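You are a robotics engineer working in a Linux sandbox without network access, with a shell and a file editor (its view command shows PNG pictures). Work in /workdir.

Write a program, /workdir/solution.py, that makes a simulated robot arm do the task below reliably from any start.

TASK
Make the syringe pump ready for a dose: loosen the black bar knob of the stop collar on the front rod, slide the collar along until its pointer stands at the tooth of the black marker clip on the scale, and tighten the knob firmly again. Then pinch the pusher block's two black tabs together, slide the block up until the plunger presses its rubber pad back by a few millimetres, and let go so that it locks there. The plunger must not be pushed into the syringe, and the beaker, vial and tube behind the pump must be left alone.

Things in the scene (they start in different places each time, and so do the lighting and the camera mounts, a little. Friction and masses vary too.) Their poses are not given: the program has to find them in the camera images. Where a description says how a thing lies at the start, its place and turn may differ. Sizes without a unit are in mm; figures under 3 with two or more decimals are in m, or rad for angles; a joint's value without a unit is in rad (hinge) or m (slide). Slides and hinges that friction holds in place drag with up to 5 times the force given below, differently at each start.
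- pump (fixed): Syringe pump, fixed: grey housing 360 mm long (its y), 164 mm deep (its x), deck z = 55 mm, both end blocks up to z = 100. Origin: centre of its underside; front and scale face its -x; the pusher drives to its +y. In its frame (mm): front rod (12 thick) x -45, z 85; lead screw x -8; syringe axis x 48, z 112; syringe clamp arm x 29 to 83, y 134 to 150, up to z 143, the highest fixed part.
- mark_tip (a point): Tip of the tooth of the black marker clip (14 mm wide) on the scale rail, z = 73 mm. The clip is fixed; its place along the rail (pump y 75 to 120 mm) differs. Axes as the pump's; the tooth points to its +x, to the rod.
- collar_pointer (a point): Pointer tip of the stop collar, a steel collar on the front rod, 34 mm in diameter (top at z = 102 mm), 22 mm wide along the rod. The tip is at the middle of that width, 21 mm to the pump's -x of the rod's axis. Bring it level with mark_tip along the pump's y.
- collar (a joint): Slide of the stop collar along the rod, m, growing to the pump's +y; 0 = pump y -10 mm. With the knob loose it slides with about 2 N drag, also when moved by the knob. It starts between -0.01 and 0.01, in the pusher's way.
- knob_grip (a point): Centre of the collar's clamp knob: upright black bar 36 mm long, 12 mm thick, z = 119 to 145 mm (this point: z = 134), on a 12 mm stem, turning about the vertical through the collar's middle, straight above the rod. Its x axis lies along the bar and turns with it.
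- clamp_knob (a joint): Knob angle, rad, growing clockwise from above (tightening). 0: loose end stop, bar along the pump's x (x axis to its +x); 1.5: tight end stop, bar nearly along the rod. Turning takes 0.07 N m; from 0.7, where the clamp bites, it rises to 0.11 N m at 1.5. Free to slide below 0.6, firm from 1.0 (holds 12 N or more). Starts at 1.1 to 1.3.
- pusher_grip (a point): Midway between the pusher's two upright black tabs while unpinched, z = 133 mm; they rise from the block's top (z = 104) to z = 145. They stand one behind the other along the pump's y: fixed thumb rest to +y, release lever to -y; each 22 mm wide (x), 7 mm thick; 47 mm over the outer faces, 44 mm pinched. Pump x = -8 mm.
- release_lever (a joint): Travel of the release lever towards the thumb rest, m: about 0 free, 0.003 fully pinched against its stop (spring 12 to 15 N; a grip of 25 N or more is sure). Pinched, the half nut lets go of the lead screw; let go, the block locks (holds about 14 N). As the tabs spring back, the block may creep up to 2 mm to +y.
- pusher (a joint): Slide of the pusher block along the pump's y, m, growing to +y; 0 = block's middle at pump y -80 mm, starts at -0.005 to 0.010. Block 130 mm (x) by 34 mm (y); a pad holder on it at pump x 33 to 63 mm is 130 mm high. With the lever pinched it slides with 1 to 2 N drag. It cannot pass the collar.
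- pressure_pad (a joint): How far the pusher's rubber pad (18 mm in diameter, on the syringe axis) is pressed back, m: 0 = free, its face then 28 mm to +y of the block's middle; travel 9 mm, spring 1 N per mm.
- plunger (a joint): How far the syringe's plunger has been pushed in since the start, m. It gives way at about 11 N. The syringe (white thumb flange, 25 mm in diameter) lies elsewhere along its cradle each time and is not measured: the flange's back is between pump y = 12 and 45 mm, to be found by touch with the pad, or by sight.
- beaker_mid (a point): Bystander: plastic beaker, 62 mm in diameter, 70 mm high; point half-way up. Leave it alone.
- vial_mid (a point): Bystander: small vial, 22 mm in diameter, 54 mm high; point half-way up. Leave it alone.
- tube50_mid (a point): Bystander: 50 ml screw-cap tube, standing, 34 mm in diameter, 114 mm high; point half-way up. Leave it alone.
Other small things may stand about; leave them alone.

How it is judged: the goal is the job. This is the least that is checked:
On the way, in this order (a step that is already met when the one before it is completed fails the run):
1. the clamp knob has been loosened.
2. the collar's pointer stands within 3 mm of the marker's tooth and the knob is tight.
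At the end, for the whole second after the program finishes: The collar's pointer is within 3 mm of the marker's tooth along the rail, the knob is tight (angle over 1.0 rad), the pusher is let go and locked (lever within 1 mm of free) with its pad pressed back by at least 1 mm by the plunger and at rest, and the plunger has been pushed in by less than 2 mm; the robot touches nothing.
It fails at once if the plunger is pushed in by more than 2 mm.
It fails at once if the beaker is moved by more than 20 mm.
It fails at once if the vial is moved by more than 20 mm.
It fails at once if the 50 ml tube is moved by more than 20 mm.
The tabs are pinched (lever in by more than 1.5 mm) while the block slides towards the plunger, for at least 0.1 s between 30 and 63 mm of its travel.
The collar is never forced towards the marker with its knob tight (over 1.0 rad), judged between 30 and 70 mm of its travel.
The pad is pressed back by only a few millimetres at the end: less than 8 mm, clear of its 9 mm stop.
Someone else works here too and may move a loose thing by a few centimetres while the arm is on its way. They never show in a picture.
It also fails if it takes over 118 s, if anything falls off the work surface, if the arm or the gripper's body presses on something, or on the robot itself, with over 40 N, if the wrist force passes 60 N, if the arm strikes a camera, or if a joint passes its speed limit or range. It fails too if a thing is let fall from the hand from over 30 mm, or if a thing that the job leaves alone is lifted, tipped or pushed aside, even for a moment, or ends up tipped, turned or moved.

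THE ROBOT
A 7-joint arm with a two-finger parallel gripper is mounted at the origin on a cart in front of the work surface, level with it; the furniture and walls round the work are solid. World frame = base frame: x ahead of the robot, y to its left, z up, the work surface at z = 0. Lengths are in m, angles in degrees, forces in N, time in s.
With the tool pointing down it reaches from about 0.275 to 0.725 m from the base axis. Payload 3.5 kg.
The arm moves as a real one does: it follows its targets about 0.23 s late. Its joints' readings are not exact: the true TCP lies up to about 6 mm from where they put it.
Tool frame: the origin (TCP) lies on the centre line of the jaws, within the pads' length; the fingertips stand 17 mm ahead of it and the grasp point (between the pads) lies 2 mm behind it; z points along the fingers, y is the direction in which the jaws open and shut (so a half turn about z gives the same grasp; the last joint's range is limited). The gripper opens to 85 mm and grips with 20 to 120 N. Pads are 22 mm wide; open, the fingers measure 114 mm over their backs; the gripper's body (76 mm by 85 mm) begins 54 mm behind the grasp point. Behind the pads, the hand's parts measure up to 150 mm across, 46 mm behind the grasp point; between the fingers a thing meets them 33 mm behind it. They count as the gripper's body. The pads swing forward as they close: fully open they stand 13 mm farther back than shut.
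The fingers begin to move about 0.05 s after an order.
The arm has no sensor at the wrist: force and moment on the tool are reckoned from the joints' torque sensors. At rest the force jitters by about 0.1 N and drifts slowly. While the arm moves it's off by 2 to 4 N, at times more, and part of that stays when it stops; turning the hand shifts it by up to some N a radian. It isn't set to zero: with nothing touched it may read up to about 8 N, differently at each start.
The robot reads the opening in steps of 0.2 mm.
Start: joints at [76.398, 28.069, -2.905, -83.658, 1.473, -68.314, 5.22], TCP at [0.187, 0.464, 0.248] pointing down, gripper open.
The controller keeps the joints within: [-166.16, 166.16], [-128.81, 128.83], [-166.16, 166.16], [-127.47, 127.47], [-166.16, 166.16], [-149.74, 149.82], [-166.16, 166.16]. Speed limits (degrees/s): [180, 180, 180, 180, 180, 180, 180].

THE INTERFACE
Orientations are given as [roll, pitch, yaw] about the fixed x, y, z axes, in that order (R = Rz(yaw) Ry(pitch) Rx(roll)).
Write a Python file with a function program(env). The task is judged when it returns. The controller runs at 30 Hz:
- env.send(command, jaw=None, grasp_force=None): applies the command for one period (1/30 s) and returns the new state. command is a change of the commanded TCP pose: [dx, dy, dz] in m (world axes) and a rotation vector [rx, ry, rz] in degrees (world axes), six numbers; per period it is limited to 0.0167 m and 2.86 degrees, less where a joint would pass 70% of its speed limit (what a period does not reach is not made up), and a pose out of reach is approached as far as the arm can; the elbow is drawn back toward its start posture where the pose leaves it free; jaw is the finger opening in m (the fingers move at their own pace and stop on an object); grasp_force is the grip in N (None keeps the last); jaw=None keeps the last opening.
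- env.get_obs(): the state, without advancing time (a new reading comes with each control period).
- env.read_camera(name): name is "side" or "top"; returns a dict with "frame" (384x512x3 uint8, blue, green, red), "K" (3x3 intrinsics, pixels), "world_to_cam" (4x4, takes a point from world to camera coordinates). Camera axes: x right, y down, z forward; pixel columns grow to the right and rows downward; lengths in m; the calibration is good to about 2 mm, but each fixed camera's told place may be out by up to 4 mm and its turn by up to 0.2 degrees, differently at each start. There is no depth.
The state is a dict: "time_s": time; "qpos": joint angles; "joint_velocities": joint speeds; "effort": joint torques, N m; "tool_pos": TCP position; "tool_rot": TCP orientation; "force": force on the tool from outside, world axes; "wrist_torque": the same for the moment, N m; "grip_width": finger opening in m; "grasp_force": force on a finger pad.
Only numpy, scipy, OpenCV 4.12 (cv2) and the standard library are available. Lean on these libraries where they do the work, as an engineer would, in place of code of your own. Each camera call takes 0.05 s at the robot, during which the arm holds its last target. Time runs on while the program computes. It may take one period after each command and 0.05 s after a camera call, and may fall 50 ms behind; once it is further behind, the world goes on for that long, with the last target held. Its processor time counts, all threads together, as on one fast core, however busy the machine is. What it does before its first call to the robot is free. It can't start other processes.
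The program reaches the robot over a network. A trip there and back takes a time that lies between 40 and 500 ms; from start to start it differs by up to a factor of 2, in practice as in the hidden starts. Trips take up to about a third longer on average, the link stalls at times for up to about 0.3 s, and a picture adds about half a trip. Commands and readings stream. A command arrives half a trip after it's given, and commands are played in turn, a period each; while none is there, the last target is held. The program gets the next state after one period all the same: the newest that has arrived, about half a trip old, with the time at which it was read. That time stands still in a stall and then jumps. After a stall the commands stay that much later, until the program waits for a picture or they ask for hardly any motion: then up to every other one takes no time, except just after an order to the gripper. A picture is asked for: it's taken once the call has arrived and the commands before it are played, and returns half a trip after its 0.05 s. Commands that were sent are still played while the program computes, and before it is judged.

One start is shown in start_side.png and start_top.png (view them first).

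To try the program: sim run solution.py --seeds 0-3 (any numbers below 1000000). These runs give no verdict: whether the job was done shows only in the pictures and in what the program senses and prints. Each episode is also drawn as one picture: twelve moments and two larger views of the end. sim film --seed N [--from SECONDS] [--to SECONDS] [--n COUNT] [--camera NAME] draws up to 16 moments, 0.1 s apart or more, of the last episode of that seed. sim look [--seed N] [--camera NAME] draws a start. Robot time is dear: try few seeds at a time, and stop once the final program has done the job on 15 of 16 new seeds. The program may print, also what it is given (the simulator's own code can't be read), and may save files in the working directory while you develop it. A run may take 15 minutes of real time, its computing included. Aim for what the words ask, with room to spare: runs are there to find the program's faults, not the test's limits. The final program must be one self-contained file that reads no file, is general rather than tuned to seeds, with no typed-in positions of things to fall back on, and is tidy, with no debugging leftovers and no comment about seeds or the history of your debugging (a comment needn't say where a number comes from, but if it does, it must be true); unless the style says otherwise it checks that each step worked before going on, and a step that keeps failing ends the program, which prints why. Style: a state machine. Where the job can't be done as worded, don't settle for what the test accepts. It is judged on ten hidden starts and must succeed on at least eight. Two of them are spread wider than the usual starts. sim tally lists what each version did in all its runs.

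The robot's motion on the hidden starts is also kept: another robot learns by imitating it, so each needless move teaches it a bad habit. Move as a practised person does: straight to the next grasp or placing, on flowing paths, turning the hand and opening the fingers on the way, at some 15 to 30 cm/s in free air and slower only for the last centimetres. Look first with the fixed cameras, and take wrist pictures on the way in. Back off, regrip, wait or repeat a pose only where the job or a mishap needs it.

View /workdir/start_side.png

View /workdir/start_top.png

```bash
cd /workdir; ls -la; sim --help; sim run --help; sim look --help; sim film --help; nproc; python3 -c "import matplotlib"
```

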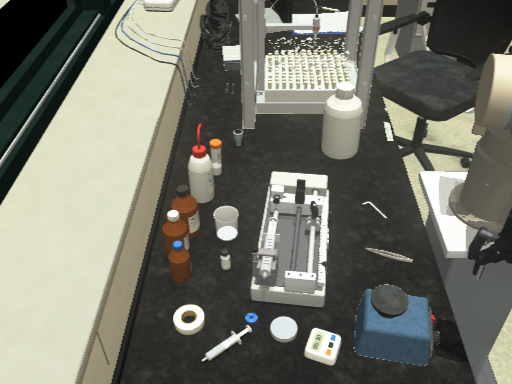

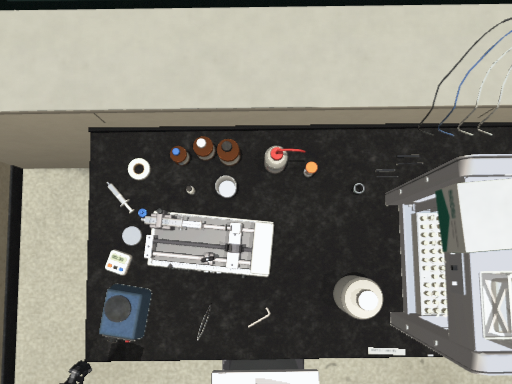

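```text
total 516
drwxr-xr-x  3 agent agent   4096 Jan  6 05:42 .
drwxr-xr-x 23 root  root    4096 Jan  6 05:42 ..
drwxr-xr-x  2 agent agent   4096 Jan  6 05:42 pics
-rw-r--r--  1 agent agent 262931 Jan  1  1970 start_side.png
-rw-r--r--  1 agent agent 248917 Jan  1  1970 start_top.png
usage: sim [-h] {run,look,film,tally} ...

positional arguments:
  {run,look,film,tally}

options:
  -h, --help            show this help message and exit
usage: sim run [-h] [--seeds SEEDS] [--film] program

positional arguments:
  program

options:
  -h, --help     show this help message and exit
  --seeds SEEDS
  --film
usage: sim look [-h] [--seed SEED] [--camera CAMERA]

options:
  -h, --help       show this help message and exit
  --seed SEED
  --camera CAMERA
usage: sim film [-h] [--seed SEED] [--from START] [--to STOP] [--n N]
                [--camera CAMERA]

options:
  -h, --help       show this help message and exit
  --seed SEED
  --from START
  --to STOP
  --n N
  --camera CAMERA
4
Traceback (most recent call last):
  File "<string>", line 1, in <module>
    import matplotlib
ModuleNotFoundError: No module named 'matplotlib'
```

```bash
cd /workdir; sim look --seed 1; sim look --seed 2 --camera top; ls -la pics; python3 -c "
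import cv2,numpy as np
a=cv2.imread('start_top.png')[195:290,135:285];b=cv2.imread('start_side.png')[160:315,235:345]
cv2.imwrite('/tmp/a.png',cv2.resize(a,None,fx=8,fy=8,interpolation=cv2.INTER_NEAREST));cv2.imwrite('/tmp/b.png',cv2.resize(b,None,fx=7,fy=7,interpolation=cv2.INTER_NEAREST))"; pip list 2>/dev/null
```

View /tmp/a.png

View /tmp/b.png

```text
picture: /workdir/pics/look_1.png
picture: /workdir/pics/look_2.png
total 520
drwxr-xr-x 2 agent agent   4096 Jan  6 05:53 .
drwxr-xr-x 3 agent agent   4096 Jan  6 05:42 ..
-rw-r--r-- 1 agent agent 267961 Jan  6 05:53 look_1.png
-rw-r--r-- 1 agent agent 251289 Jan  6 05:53 look_2.png
```

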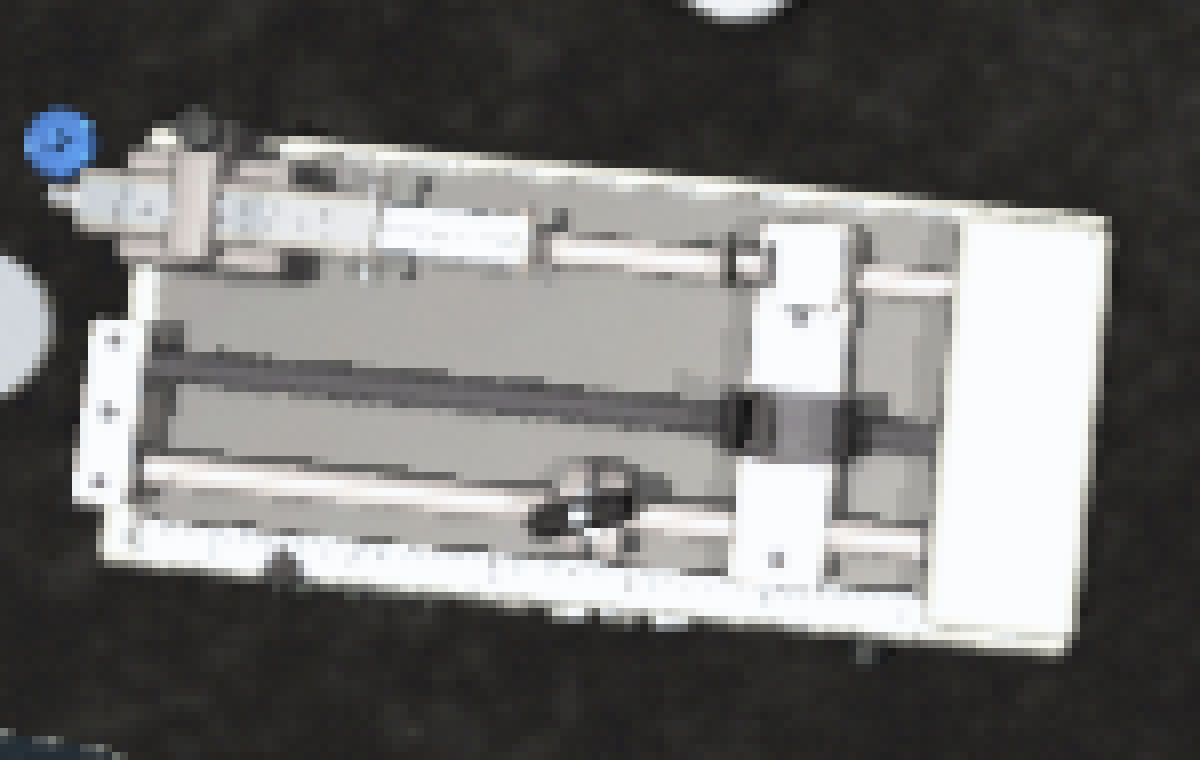

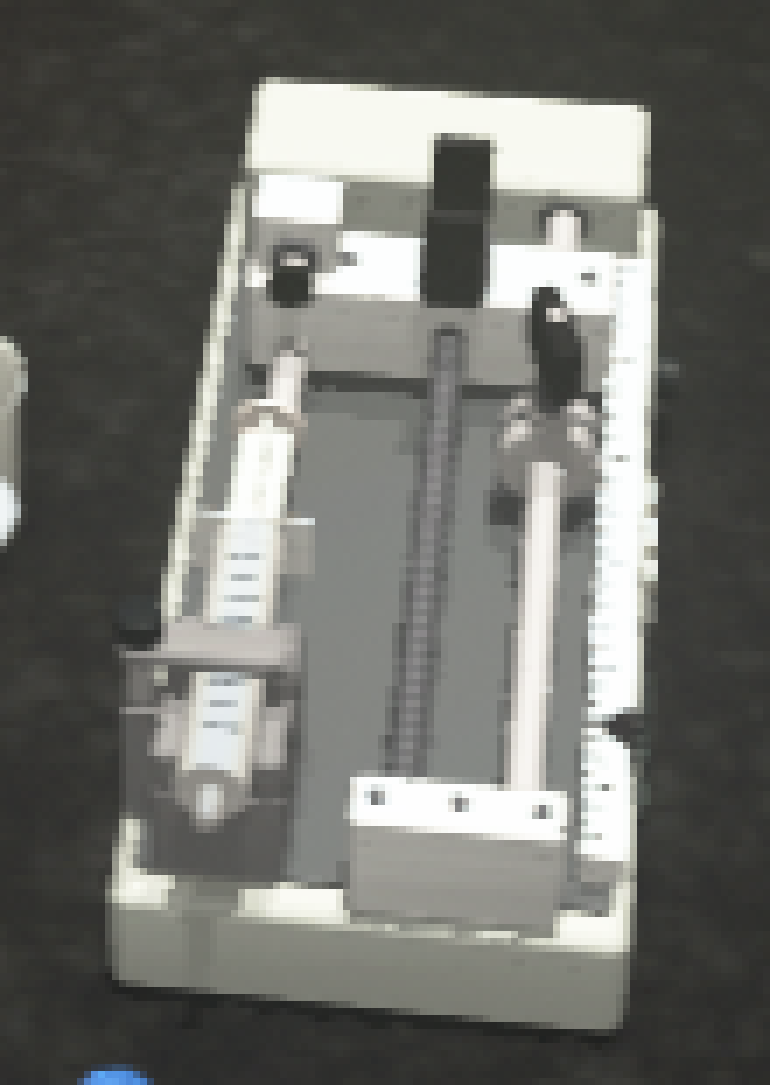

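```bash
cd /workdir; mkdir -p data dev; cat > dev/cap.py <<'E'
import numpy as np, pickle, time, os
def program(env):
    o=env.get_obs()
    d={'obs':o}
    for n in('top','side'):
        d[n]=env.read_camera(n); print(n, env.get_obs()['time_s'])
    d['top2']=env.read_camera('top')
    name='data/cap_%d.pkl'%(int(d['top']['frame'].sum()))
    pickle.dump(d,open(name,'wb'))
    print(name)
    print(o)
E
sim run dev/cap.py --seeds 0-7; ls data pics
```

```text
seed 0: ran (3.34 s)
  peaks (forces smoothed over 0.04 s; joint_speed as a share of its limit): {'wrist_N': 0.25, 'joint_speed': 0.0}
  printed:
    top 0.475
    side 1.2
    data/cap_78057072.pkl
    {'time_s': 0.0, 'qpos': array([ 76.40071792,  28.52014435,  -2.80202899, -84.02864796,
             1.53114854, -68.31133233,   5.21978212]), 'joint_velocities': array([-0.12083075,  0.21542373, -0.01777166, -0.16860763,  0.13223947,
            0.26520732,  0.02368986]), 'effort': array([  0.60283081, -67.14640482,  -7.47023105,  22.51961617,
            -1.57523463,  -1.51874476,  -0.21103491]), 'tool_pos': array([0.18463751, 0.46069425, 0.2422062 ]), 'tool_rot': array([-179.99838911,    0.82850895,   68.13307122]), 'force': array([ 2.70115818,  3.57518819, -5.8853262 ]), 'wrist_torque': array([ 0.45673066, -0.69615615, -0.21540785]), 'grasp_force': 0.0, 'grip_width': 0.085324}
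seed 1: ran (2.68 s)
  peaks (forces smoothed over 0.04 s; joint_speed as a share of its limit): {'wrist_N': 0.25, 'joint_speed': 0.0}
  printed:
    top 0.3083
    side 0.8
    data/cap_74141991.pkl
    {'time_s': 0.0, 'qpos': array([ 76.40082719,  28.52024449,  -2.80218138, -84.02875674,
             1.53117941, -68.31104329,   5.21956613]), 'joint_velocities': array([-0.09854627,  0.27201834,  0.27297268, -0.03677373,  0.15136862,
            0.14953346,  0.06734922]), 'effort': array([  0.93171703, -65.38827351,  -6.15425146,  24.78915568,
            -2.05773891,   0.97666737,  -0.23374708]), 'tool_pos': array([0.18463782, 0.46069453, 0.24220495]), 'tool_rot': array([-179.99842871,    0.82842054,   68.13324724]), 'force': array([ 0.0858234, -4.5608293, -1.5487065]), 'wrist_torque': array([-0.22059548,  0.06605201, -0.2364426 ]), 'grasp_force': 0.0, 'grip_width': 0.085324}
seed 2: ran (3.13 s)
  peaks (forces smoothed over 0.04 s; joint_speed as a share of its limit): {'wrist_N': 0.25, 'joint_speed': 0.0}
  printed:
    top 0.4417
    side 1.0333
    data/cap_75618889.pkl
    {'time_s': 0.0, 'qpos': array([ 76.40097428,  28.52024823,  -2.8021111 , -84.02865815,
             1.53106052, -68.31095562,   5.21963896]), 'joint_velocities': array([ 0.12655748,  0.33282075,  0.19976195, -0.27970591,  0.13255636,
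            0.07177622,  0.02024256]), 'effort': array([-8.68081088e-02, -6.71049976e+01, -7.93161708e+00,  2.44536100e+01,
           -2.76127874e+00, -3.89885399e-02, -5.64626943e-02]), 'tool_pos': array([0.18463713, 0.46069649, 0.24220546]), 'tool_rot': array([-179.99848853,    0.82823367,   68.1334301 ]), 'force': array([-0.21641015, -0.79040153, -5.35733852]), 'wrist_torque': array([ 0.21638404,  0.36396925, -0.06492361]), 'grasp_force': 0.0, 'grip_width': 0.085324}
seed 3: ran (2.82 s)
  peaks (forces smoothed over 0.04 s; joint_speed as a share of its limit): {'wrist_N': 0.25, 'joint_speed': 0.0}
  printed:
    top 0.3417
    side 0.8833
    data/cap_72838260.pkl
    {'time_s': 0.0, 'qpos': array([ 76.40086829,  28.52022857,  -2.80222025, -84.02867057,
             1.53132648, -68.31110087,   5.21967341]), 'joint_velocities': array([ 0.04701116,  0.36289705,  0.07836293, -0.24422434,  0.05872563,
           -0.05886369,  0.00036952]), 'effort': array([ 6.64928865e-01, -6.37196283e+01, -6.63496350e+00,  2.16224960e+01,
           -1.40634896e+00, -4.60920114e-01, -4.44287748e-02]), 'tool_pos': array([0.18463706, 0.46069502, 0.24220543]), 'tool_rot': array([-179.99830756,    0.82838619,   68.13309445]), 'force': array([2.03790177, 0.75762462, 1.68612815]), 'wrist_torque': array([ 0.10150096, -0.17435212, -0.05713035]), 'grasp_force': 0.0, 'grip_width': 0.085324}
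seed 4: ran (3.38 s)
  peaks (forces smoothed over 0.04 s; joint_speed as a share of its limit): {'wrist_N': 0.25, 'joint_speed': 0.0}
  printed:
    top 0.5333
    side 1.2167
    data/cap_74713676.pkl
    {'time_s': 0.0, 'qpos': array([ 76.40085295,  28.52024909,  -2.80214196, -84.02858295,
             1.53120221, -68.31110832,   5.21943628]), 'joint_velocities': array([-1.24997825e-02,  2.10864214e-01,  3.84749051e-02, -1.32667131e-01,
            1.17172465e-01,  3.33301506e-03, -2.55970645e-05]), 'effort': array([ -2.35255519, -65.49737926,  -9.46324571,  24.30458112,
            -4.01122993,   0.81964596,  -0.35835923]), 'tool_pos': array([0.18463745, 0.46069583, 0.24220574]), 'tool_rot': array([-179.99837624,    0.82832164,   68.13343364]), 'force': array([-5.94037533, -1.19349383, -1.39643332]), 'wrist_torque': array([-0.0847372 ,  0.90615249, -0.35384177]), 'grasp_force': 0.0, 'grip_width': 0.085324}
seed 5: ran (2.82 s)
  peaks (forces smoothed over 0.04 s; joint_speed as a share of its limit): {'wrist_N': 0.25, 'joint_speed': 0.0}
  printed:
    top 0.45
    side 0.9083
    data/cap_75136381.pkl
    {'time_s': 0.0, 'qpos': array([ 76.40087653,  28.52013322,  -2.80217037, -84.02883721,
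             1.53122297, -68.31124562,   5.21940319]), 'joint_velocities': array([-0.04318504,  0.14345233,  0.15477749, -0.17098323,  0.12589793,
           -0.15834164, -0.08838026]), 'effort': array([ -0.18654431, -65.99499675,  -6.90076436,  25.19820186,
            -1.1019932 ,   1.65849275,   0.79838354]), 'tool_pos': array([0.18463662, 0.46069318, 0.24220543]), 'tool_rot': array([-179.99839163,    0.8285964 ,   68.13345143]), 'force': array([ 0.1456974 , -3.9604754 , -1.01752928]), 'wrist_torque': array([-1.15232354, -0.2447569 ,  0.80367306]), 'grasp_force': 0.0, 'grip_width': 0.085324}
seed 6: ran (3.06 s)
  peaks (forces smoothed over 0.04 s; joint_speed as a share of its limit): {'wrist_N': 0.25, 'joint_speed': 0.0}
  printed:
    top 0.4167
    side 0.95
    data/cap_78344068.pkl
    {'time_s': 0.0, 'qpos': array([ 76.4007081 ,  28.52011528,  -2.80217432, -84.02871745,
             1.53102421, -68.31097449,   5.21959225]), 'joint_velocities': array([ 0.04160709,  0.19893435,  0.05980637, -0.1213951 ,  0.08974229,
           -0.00597744,  0.01440612]), 'effort': array([ -1.99970188, -64.02146676,  -9.56477048,  20.39576364,
            -2.4642174 ,  -1.57700281,   0.28758837]), 'tool_pos': array([0.18463983, 0.46069494, 0.24220644]), 'tool_rot': array([-179.99853973,    0.82817244,   68.13316688]), 'force': array([-1.19880991,  5.27070437,  0.45308611]), 'wrist_torque': array([0.69703081, 0.13518164, 0.28321903]), 'grasp_force': 0.0, 'grip_width': 0.085324}
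seed 7: ran (2.84 s)
  peaks (forces smoothed over 0.04 s; joint_speed as a share of its limit): {'wrist_N': 0.25, 'joint_speed': 0.0}
  printed:
    top 0.3583
    side 0.9
    data/cap_74702648.pkl
    {'time_s': 0.0, 'qpos': array([ 76.40074815,  28.52025282,  -2.8021976 , -84.02887918,
             1.53120309, -68.31121024,   5.21958651]), 'joint_velocities': array([ 0.03845932,  0.29191364,  0.2334946 , -0.2559443 ,  0.11488194,
            0.0934783 , -0.05709272]), 'effort': array([ 1.03892797e+00, -6.47221375e+01, -5.95381613e+00,  2.39833968e+01,
           -1.43569227e+00,  8.51569996e-01,  1.11348290e-02]), 'tool_pos': array([0.18463789, 0.46069227, 0.24220425]), 'tool_rot': array([-179.99844366,    0.8287177 ,   68.13312165]), 'force': array([ 1.20887731, -3.60551611,  0.20697372]), 'wrist_torque': array([-0.41251449, -0.13094044,  0.02084339]), 'grasp_force': 0.0, 'grip_width': 0.085324}
8 run
data:
cap_72838260.pkl
cap_74141991.pkl
cap_74702648.pkl
cap_74713676.pkl
cap_75136381.pkl
cap_75618889.pkl
cap_78057072.pkl
cap_78344068.pkl

pics:
look_1.png
look_2.png
```

```bash
cd /workdir; i=0; for n in 78057072 74141991 75618889 72838260 74713676 75136381 78344068 74702648; do mv data/cap_$n.pkl data/s$i.pkl; i=$((i+1)); done
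python3 -c "
import pickle,cv2,numpy as np
np.set_printoptions(precision=4,suppress=True)
D=[pickle.load(open(f'data/s{i}.pkl','rb')) for i in range(8)]
for d in D[:3]:
  for n in('top','side'):
    print(d[n]['K']);print(np.linalg.inv(d[n]['world_to_cam']))
  print((d['top']['frame'].astype(int)-d['top2']['frame']).std())
for n,s in(('top',np.s_[130:330,80:340]),('side',np.s_[140:340,160:420])):
  t=[cv2.resize(d[n]['frame'][s],None,fx=2,fy=2,interpolation=cv2.INTER_CUBIC) for d in D]
  cv2.imwrite(f'/tmp/{n}.png',np.vstack([np.hstack(t[:4]),np.hstack(t[4:])]))
"
```

View /tmp/top.png

View /tmp/side.png

```text
[[464.1062   0.     256.7307]
 [  0.     464.1062 201.6545]
 [  0.       0.       1.    ]]
[[ 0.0041 -0.9948  0.1016  0.5109]
 [-1.     -0.0043 -0.0015  0.056 ]
 [ 0.0019 -0.1016 -0.9948  1.4108]
 [ 0.      0.      0.      1.    ]]
[[513.9647   0.     254.0563]
 [  0.     513.9647 185.4646]
 [  0.       0.       1.    ]]
[[-0.9992 -0.0145  0.0366  0.5773]
 [-0.0377  0.6224 -0.7818  1.0633]
 [-0.0114 -0.7826 -0.6224  0.9322]
 [ 0.      0.      0.      1.    ]]
1.19986498389639
[[464.1062   0.     256.7307]
 [  0.     464.1062 201.6545]
 [  0.       0.       1.    ]]
[[-0.0193 -0.9969  0.0769  0.5132]
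 [-0.9998  0.0188 -0.0079  0.0445]
 [ 0.0064 -0.077  -0.997   1.4079]
 [ 0.      0.      0.      1.    ]]
[[513.9647   0.     254.0563]
 [  0.     513.9647 185.4646]
 [  0.       0.       1.    ]]
[[-0.9997 -0.0084  0.0211  0.5948]
 [-0.0217  0.634  -0.7731  1.0685]
 [-0.0069 -0.7733 -0.634   0.9552]
 [ 0.      0.      0.      1.    ]]
1.3200418819648632
[[464.1062   0.     256.7307]
 [  0.     464.1062 201.6545]
 [  0.       0.       1.    ]]
[[-0.029  -0.9948  0.0974  0.4977]
 [-0.9996  0.0294  0.0024  0.0379]
 [-0.0052 -0.0973 -0.9952  1.4345]
 [ 0.      0.      0.      1.    ]]
[[513.9647   0.     254.0563]
 [  0.     513.9647 185.4646]
 [  0.       0.       1.    ]]
[[-0.9993 -0.0067  0.0375  0.5994]
 [-0.0331  0.6378 -0.7695  1.0622]
 [-0.0188 -0.7702 -0.6375  0.9499]
 [ 0.      0.      0.      1.    ]]
1.3891262132888702
```

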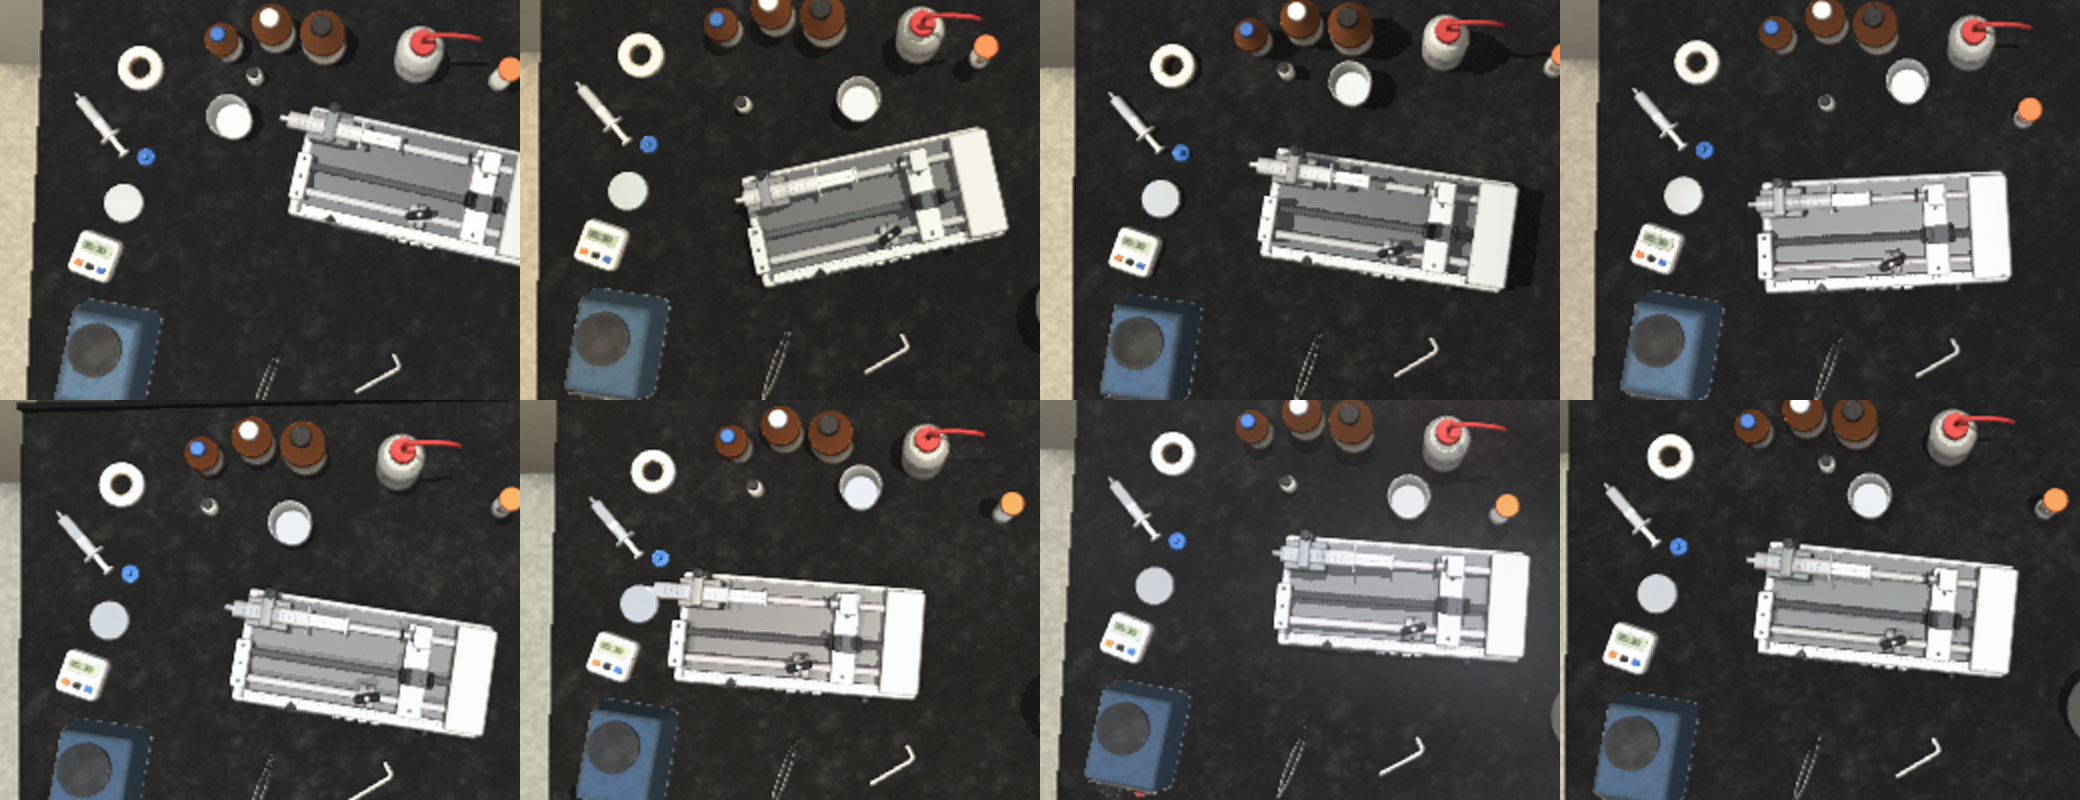

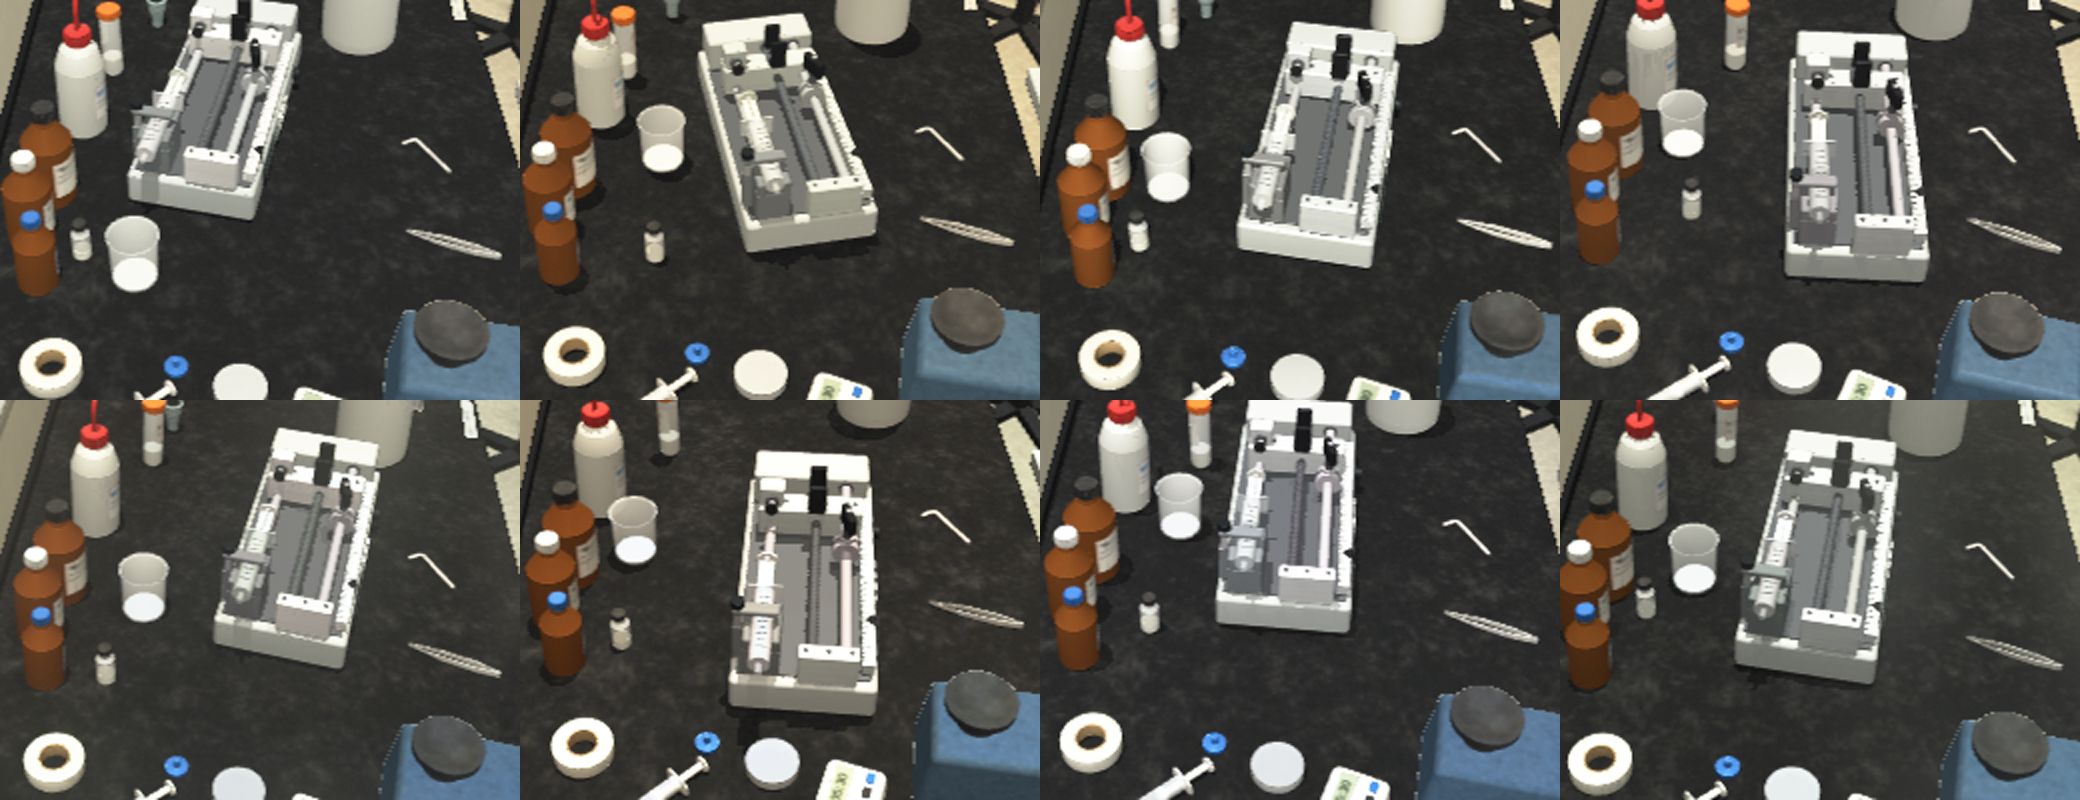

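```bash
cd /workdir; cat > dev/v0.py <<'E'
import pickle,cv2,numpy as np,time
np.set_printoptions(precision=2,suppress=True,linewidth=160)
D=[pickle.load(open(f'data/s{i}.pkl','rb')) for i in range(8)]
def P(cam,pose):
    c,s=np.cos(pose[2]),np.sin(pose[2])
    T=np.array([[c,-s,0,pose[0]],[s,c,0,pose[1]],[0,0,1,0],[0,0,0,1000]])/1000
    return cam['K']@(cam['world_to_cam']@T)[:3]
def ortho(cam,pose,z,xr,yr,res,img=None):
    # rows: x, cols: y
    H=P(cam,pose)@np.array([[0,res,xr[0]],[res,0,yr[0]],[0,0,z],[0,0,1]])
    return cv2.warpPerspective(cam['frame'] if img is None else img,H,(int((yr[1]-yr[0])/res)+1,int((xr[1]-xr[0])/res)+1),flags=cv2.INTER_CUBIC|cv2.WARP_INVERSE_MAP)
def coarse(cam):
    g=cv2.cvtColor(cam['frame'],cv2.COLOR_BGR2GRAY).astype(np.float32)
    r=3
    X,Y=np.meshgrid(np.arange(-99,100,r),np.arange(-198,199,r),indexing='ij')
    t=np.zeros(X.shape,np.float32)
    for x0,x1,y0,y1,v in[(-82,82,-180,180,1),(-64,74,-125,160,.55),(-51,-39,-125,160,.9),(-14,-2,-125,160,.3),(40,56,-125,160,.9),(-65,65,-95,-61,1),(-19,3,-101,-54,.3)]:
        t[(X>=x0)&(X<=x1)&(Y>=y0)&(Y<=y1)]=v
    best=(-1,)
    for a in np.radians(np.arange(-30,30,1.)):
        o=ortho(cam,(520,0,a),80,(-350,350),(-500,500),r,g)
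        _,m,_,l=cv2.minMaxLoc(cv2.matchTemplate(o,t,cv2.TM_CCOEFF_NORMED))
        if m>best[0]:
            x,y=-350+l[1]*r+99,-500+l[0]*r+198
            best=(m,np.array([520+np.cos(a)*x-np.sin(a)*y,np.sin(a)*x+np.cos(a)*y,a]))
    return best
def grid(im,xr,yr,res):
    im=im.copy()
    for x in range(-200,200,20):
        r=int((x-xr[0])/res);cv2.line(im,(0,r),(15,r),(0,0,255));cv2.putText(im,str(x),(16,r+4),0,.4,(0,255,255))
        c=int((x-yr[0])/res);cv2.line(im,(c,0),(c,15),(0,0,255));cv2.putText(im,str(x),(c-10,28),0,.4,(0,255,255))
        for y in range(-200,200,20): cv2.circle(im,(int((y-yr[0])/res),r),1,(0,0,255),-1)
    return im
if __name__=='__main__':
    poses=[]
    for d in D:
        m,p=coarse(d['top']);print(m,p);poses.append(p)
    xr,yr=(-110,110),(-210,210)
    for it in range(3):
        O=[ortho(d['top'],p,88,xr,yr,1).mean(2).astype(np.float32) for d,p in zip(D,poses)]
        M=np.mean(O,0)
        for o,p in zip(O,poses):
            _,W=cv2.findTransformECC(M,o,np.eye(2,3,dtype=np.float32),cv2.MOTION_EUCLIDEAN)
            c=W@[210,110,1]-[210,110];a=p[2]
            p+=[np.cos(a)*c[1]-np.sin(a)*c[0],np.sin(a)*c[1]+np.cos(a)*c[0],-np.arcsin(W[1,0])]
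        print(np.array(poses).T)
    np.save('data/poses.npy',poses)
    M=np.mean([ortho(d['top'],p,88,xr,yr,.25) for d,p in zip(D,poses)],0).astype(np.uint8)
    cv2.imwrite('/tmp/a.png',grid(M,xr,yr,.25))
    t=[]
    for i in(1,2,5):
        c=P(D[i]['side'],poses[i])@[0,0,70,1];u,v=(c[:2]/c[2]).astype(int)
        t.append(cv2.resize(D[i]['side']['frame'][v-62:v+80,u-48:u+48],None,fx=7,fy=7,interpolation=cv2.INTER_NEAREST))
    cv2.imwrite('/tmp/b.png',np.hstack(t))
E
python3 dev/v0.py
```

View /tmp/a.png

View /tmp/b.png

```text
0.8158068060874939 [588.2  -42.43  -0.23]
0.8227783441543579 [526.27  35.86   0.19]
0.8051262497901917 [521.67  55.55  -0.17]
0.8320092558860779 [499.83  90.35   0.03]
0.840624213218689 [482.81  23.53  -0.19]
0.8149129152297974 [506.94 153.2   -0.1 ]
0.8126579523086548 [548.96  17.51  -0.05]
0.8291866183280945 [531.4   60.06  -0.12]
[[587.06 526.95 520.62 500.91 483.37 506.87 548.04 531.69]
 [-41.61  37.13  54.85  88.64  23.96 152.94  19.08  59.11]
 [ -0.22   0.19  -0.18   0.03  -0.19  -0.1   -0.06  -0.12]]
[[586.95 526.95 520.57 500.99 483.42 506.88 547.99 531.69]
 [-41.5   37.26  54.65  88.43  23.99 152.89  19.22  58.97]
 [ -0.22   0.19  -0.18   0.03  -0.19  -0.1   -0.06  -0.12]]
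[[586.92 526.95 520.56 501.   483.42 506.87 547.98 531.68]
 [-41.49  37.24  54.59  88.37  23.96 152.86  19.21  58.9 ]
 [ -0.22   0.19  -0.18   0.03  -0.19  -0.1   -0.06  -0.12]]
```

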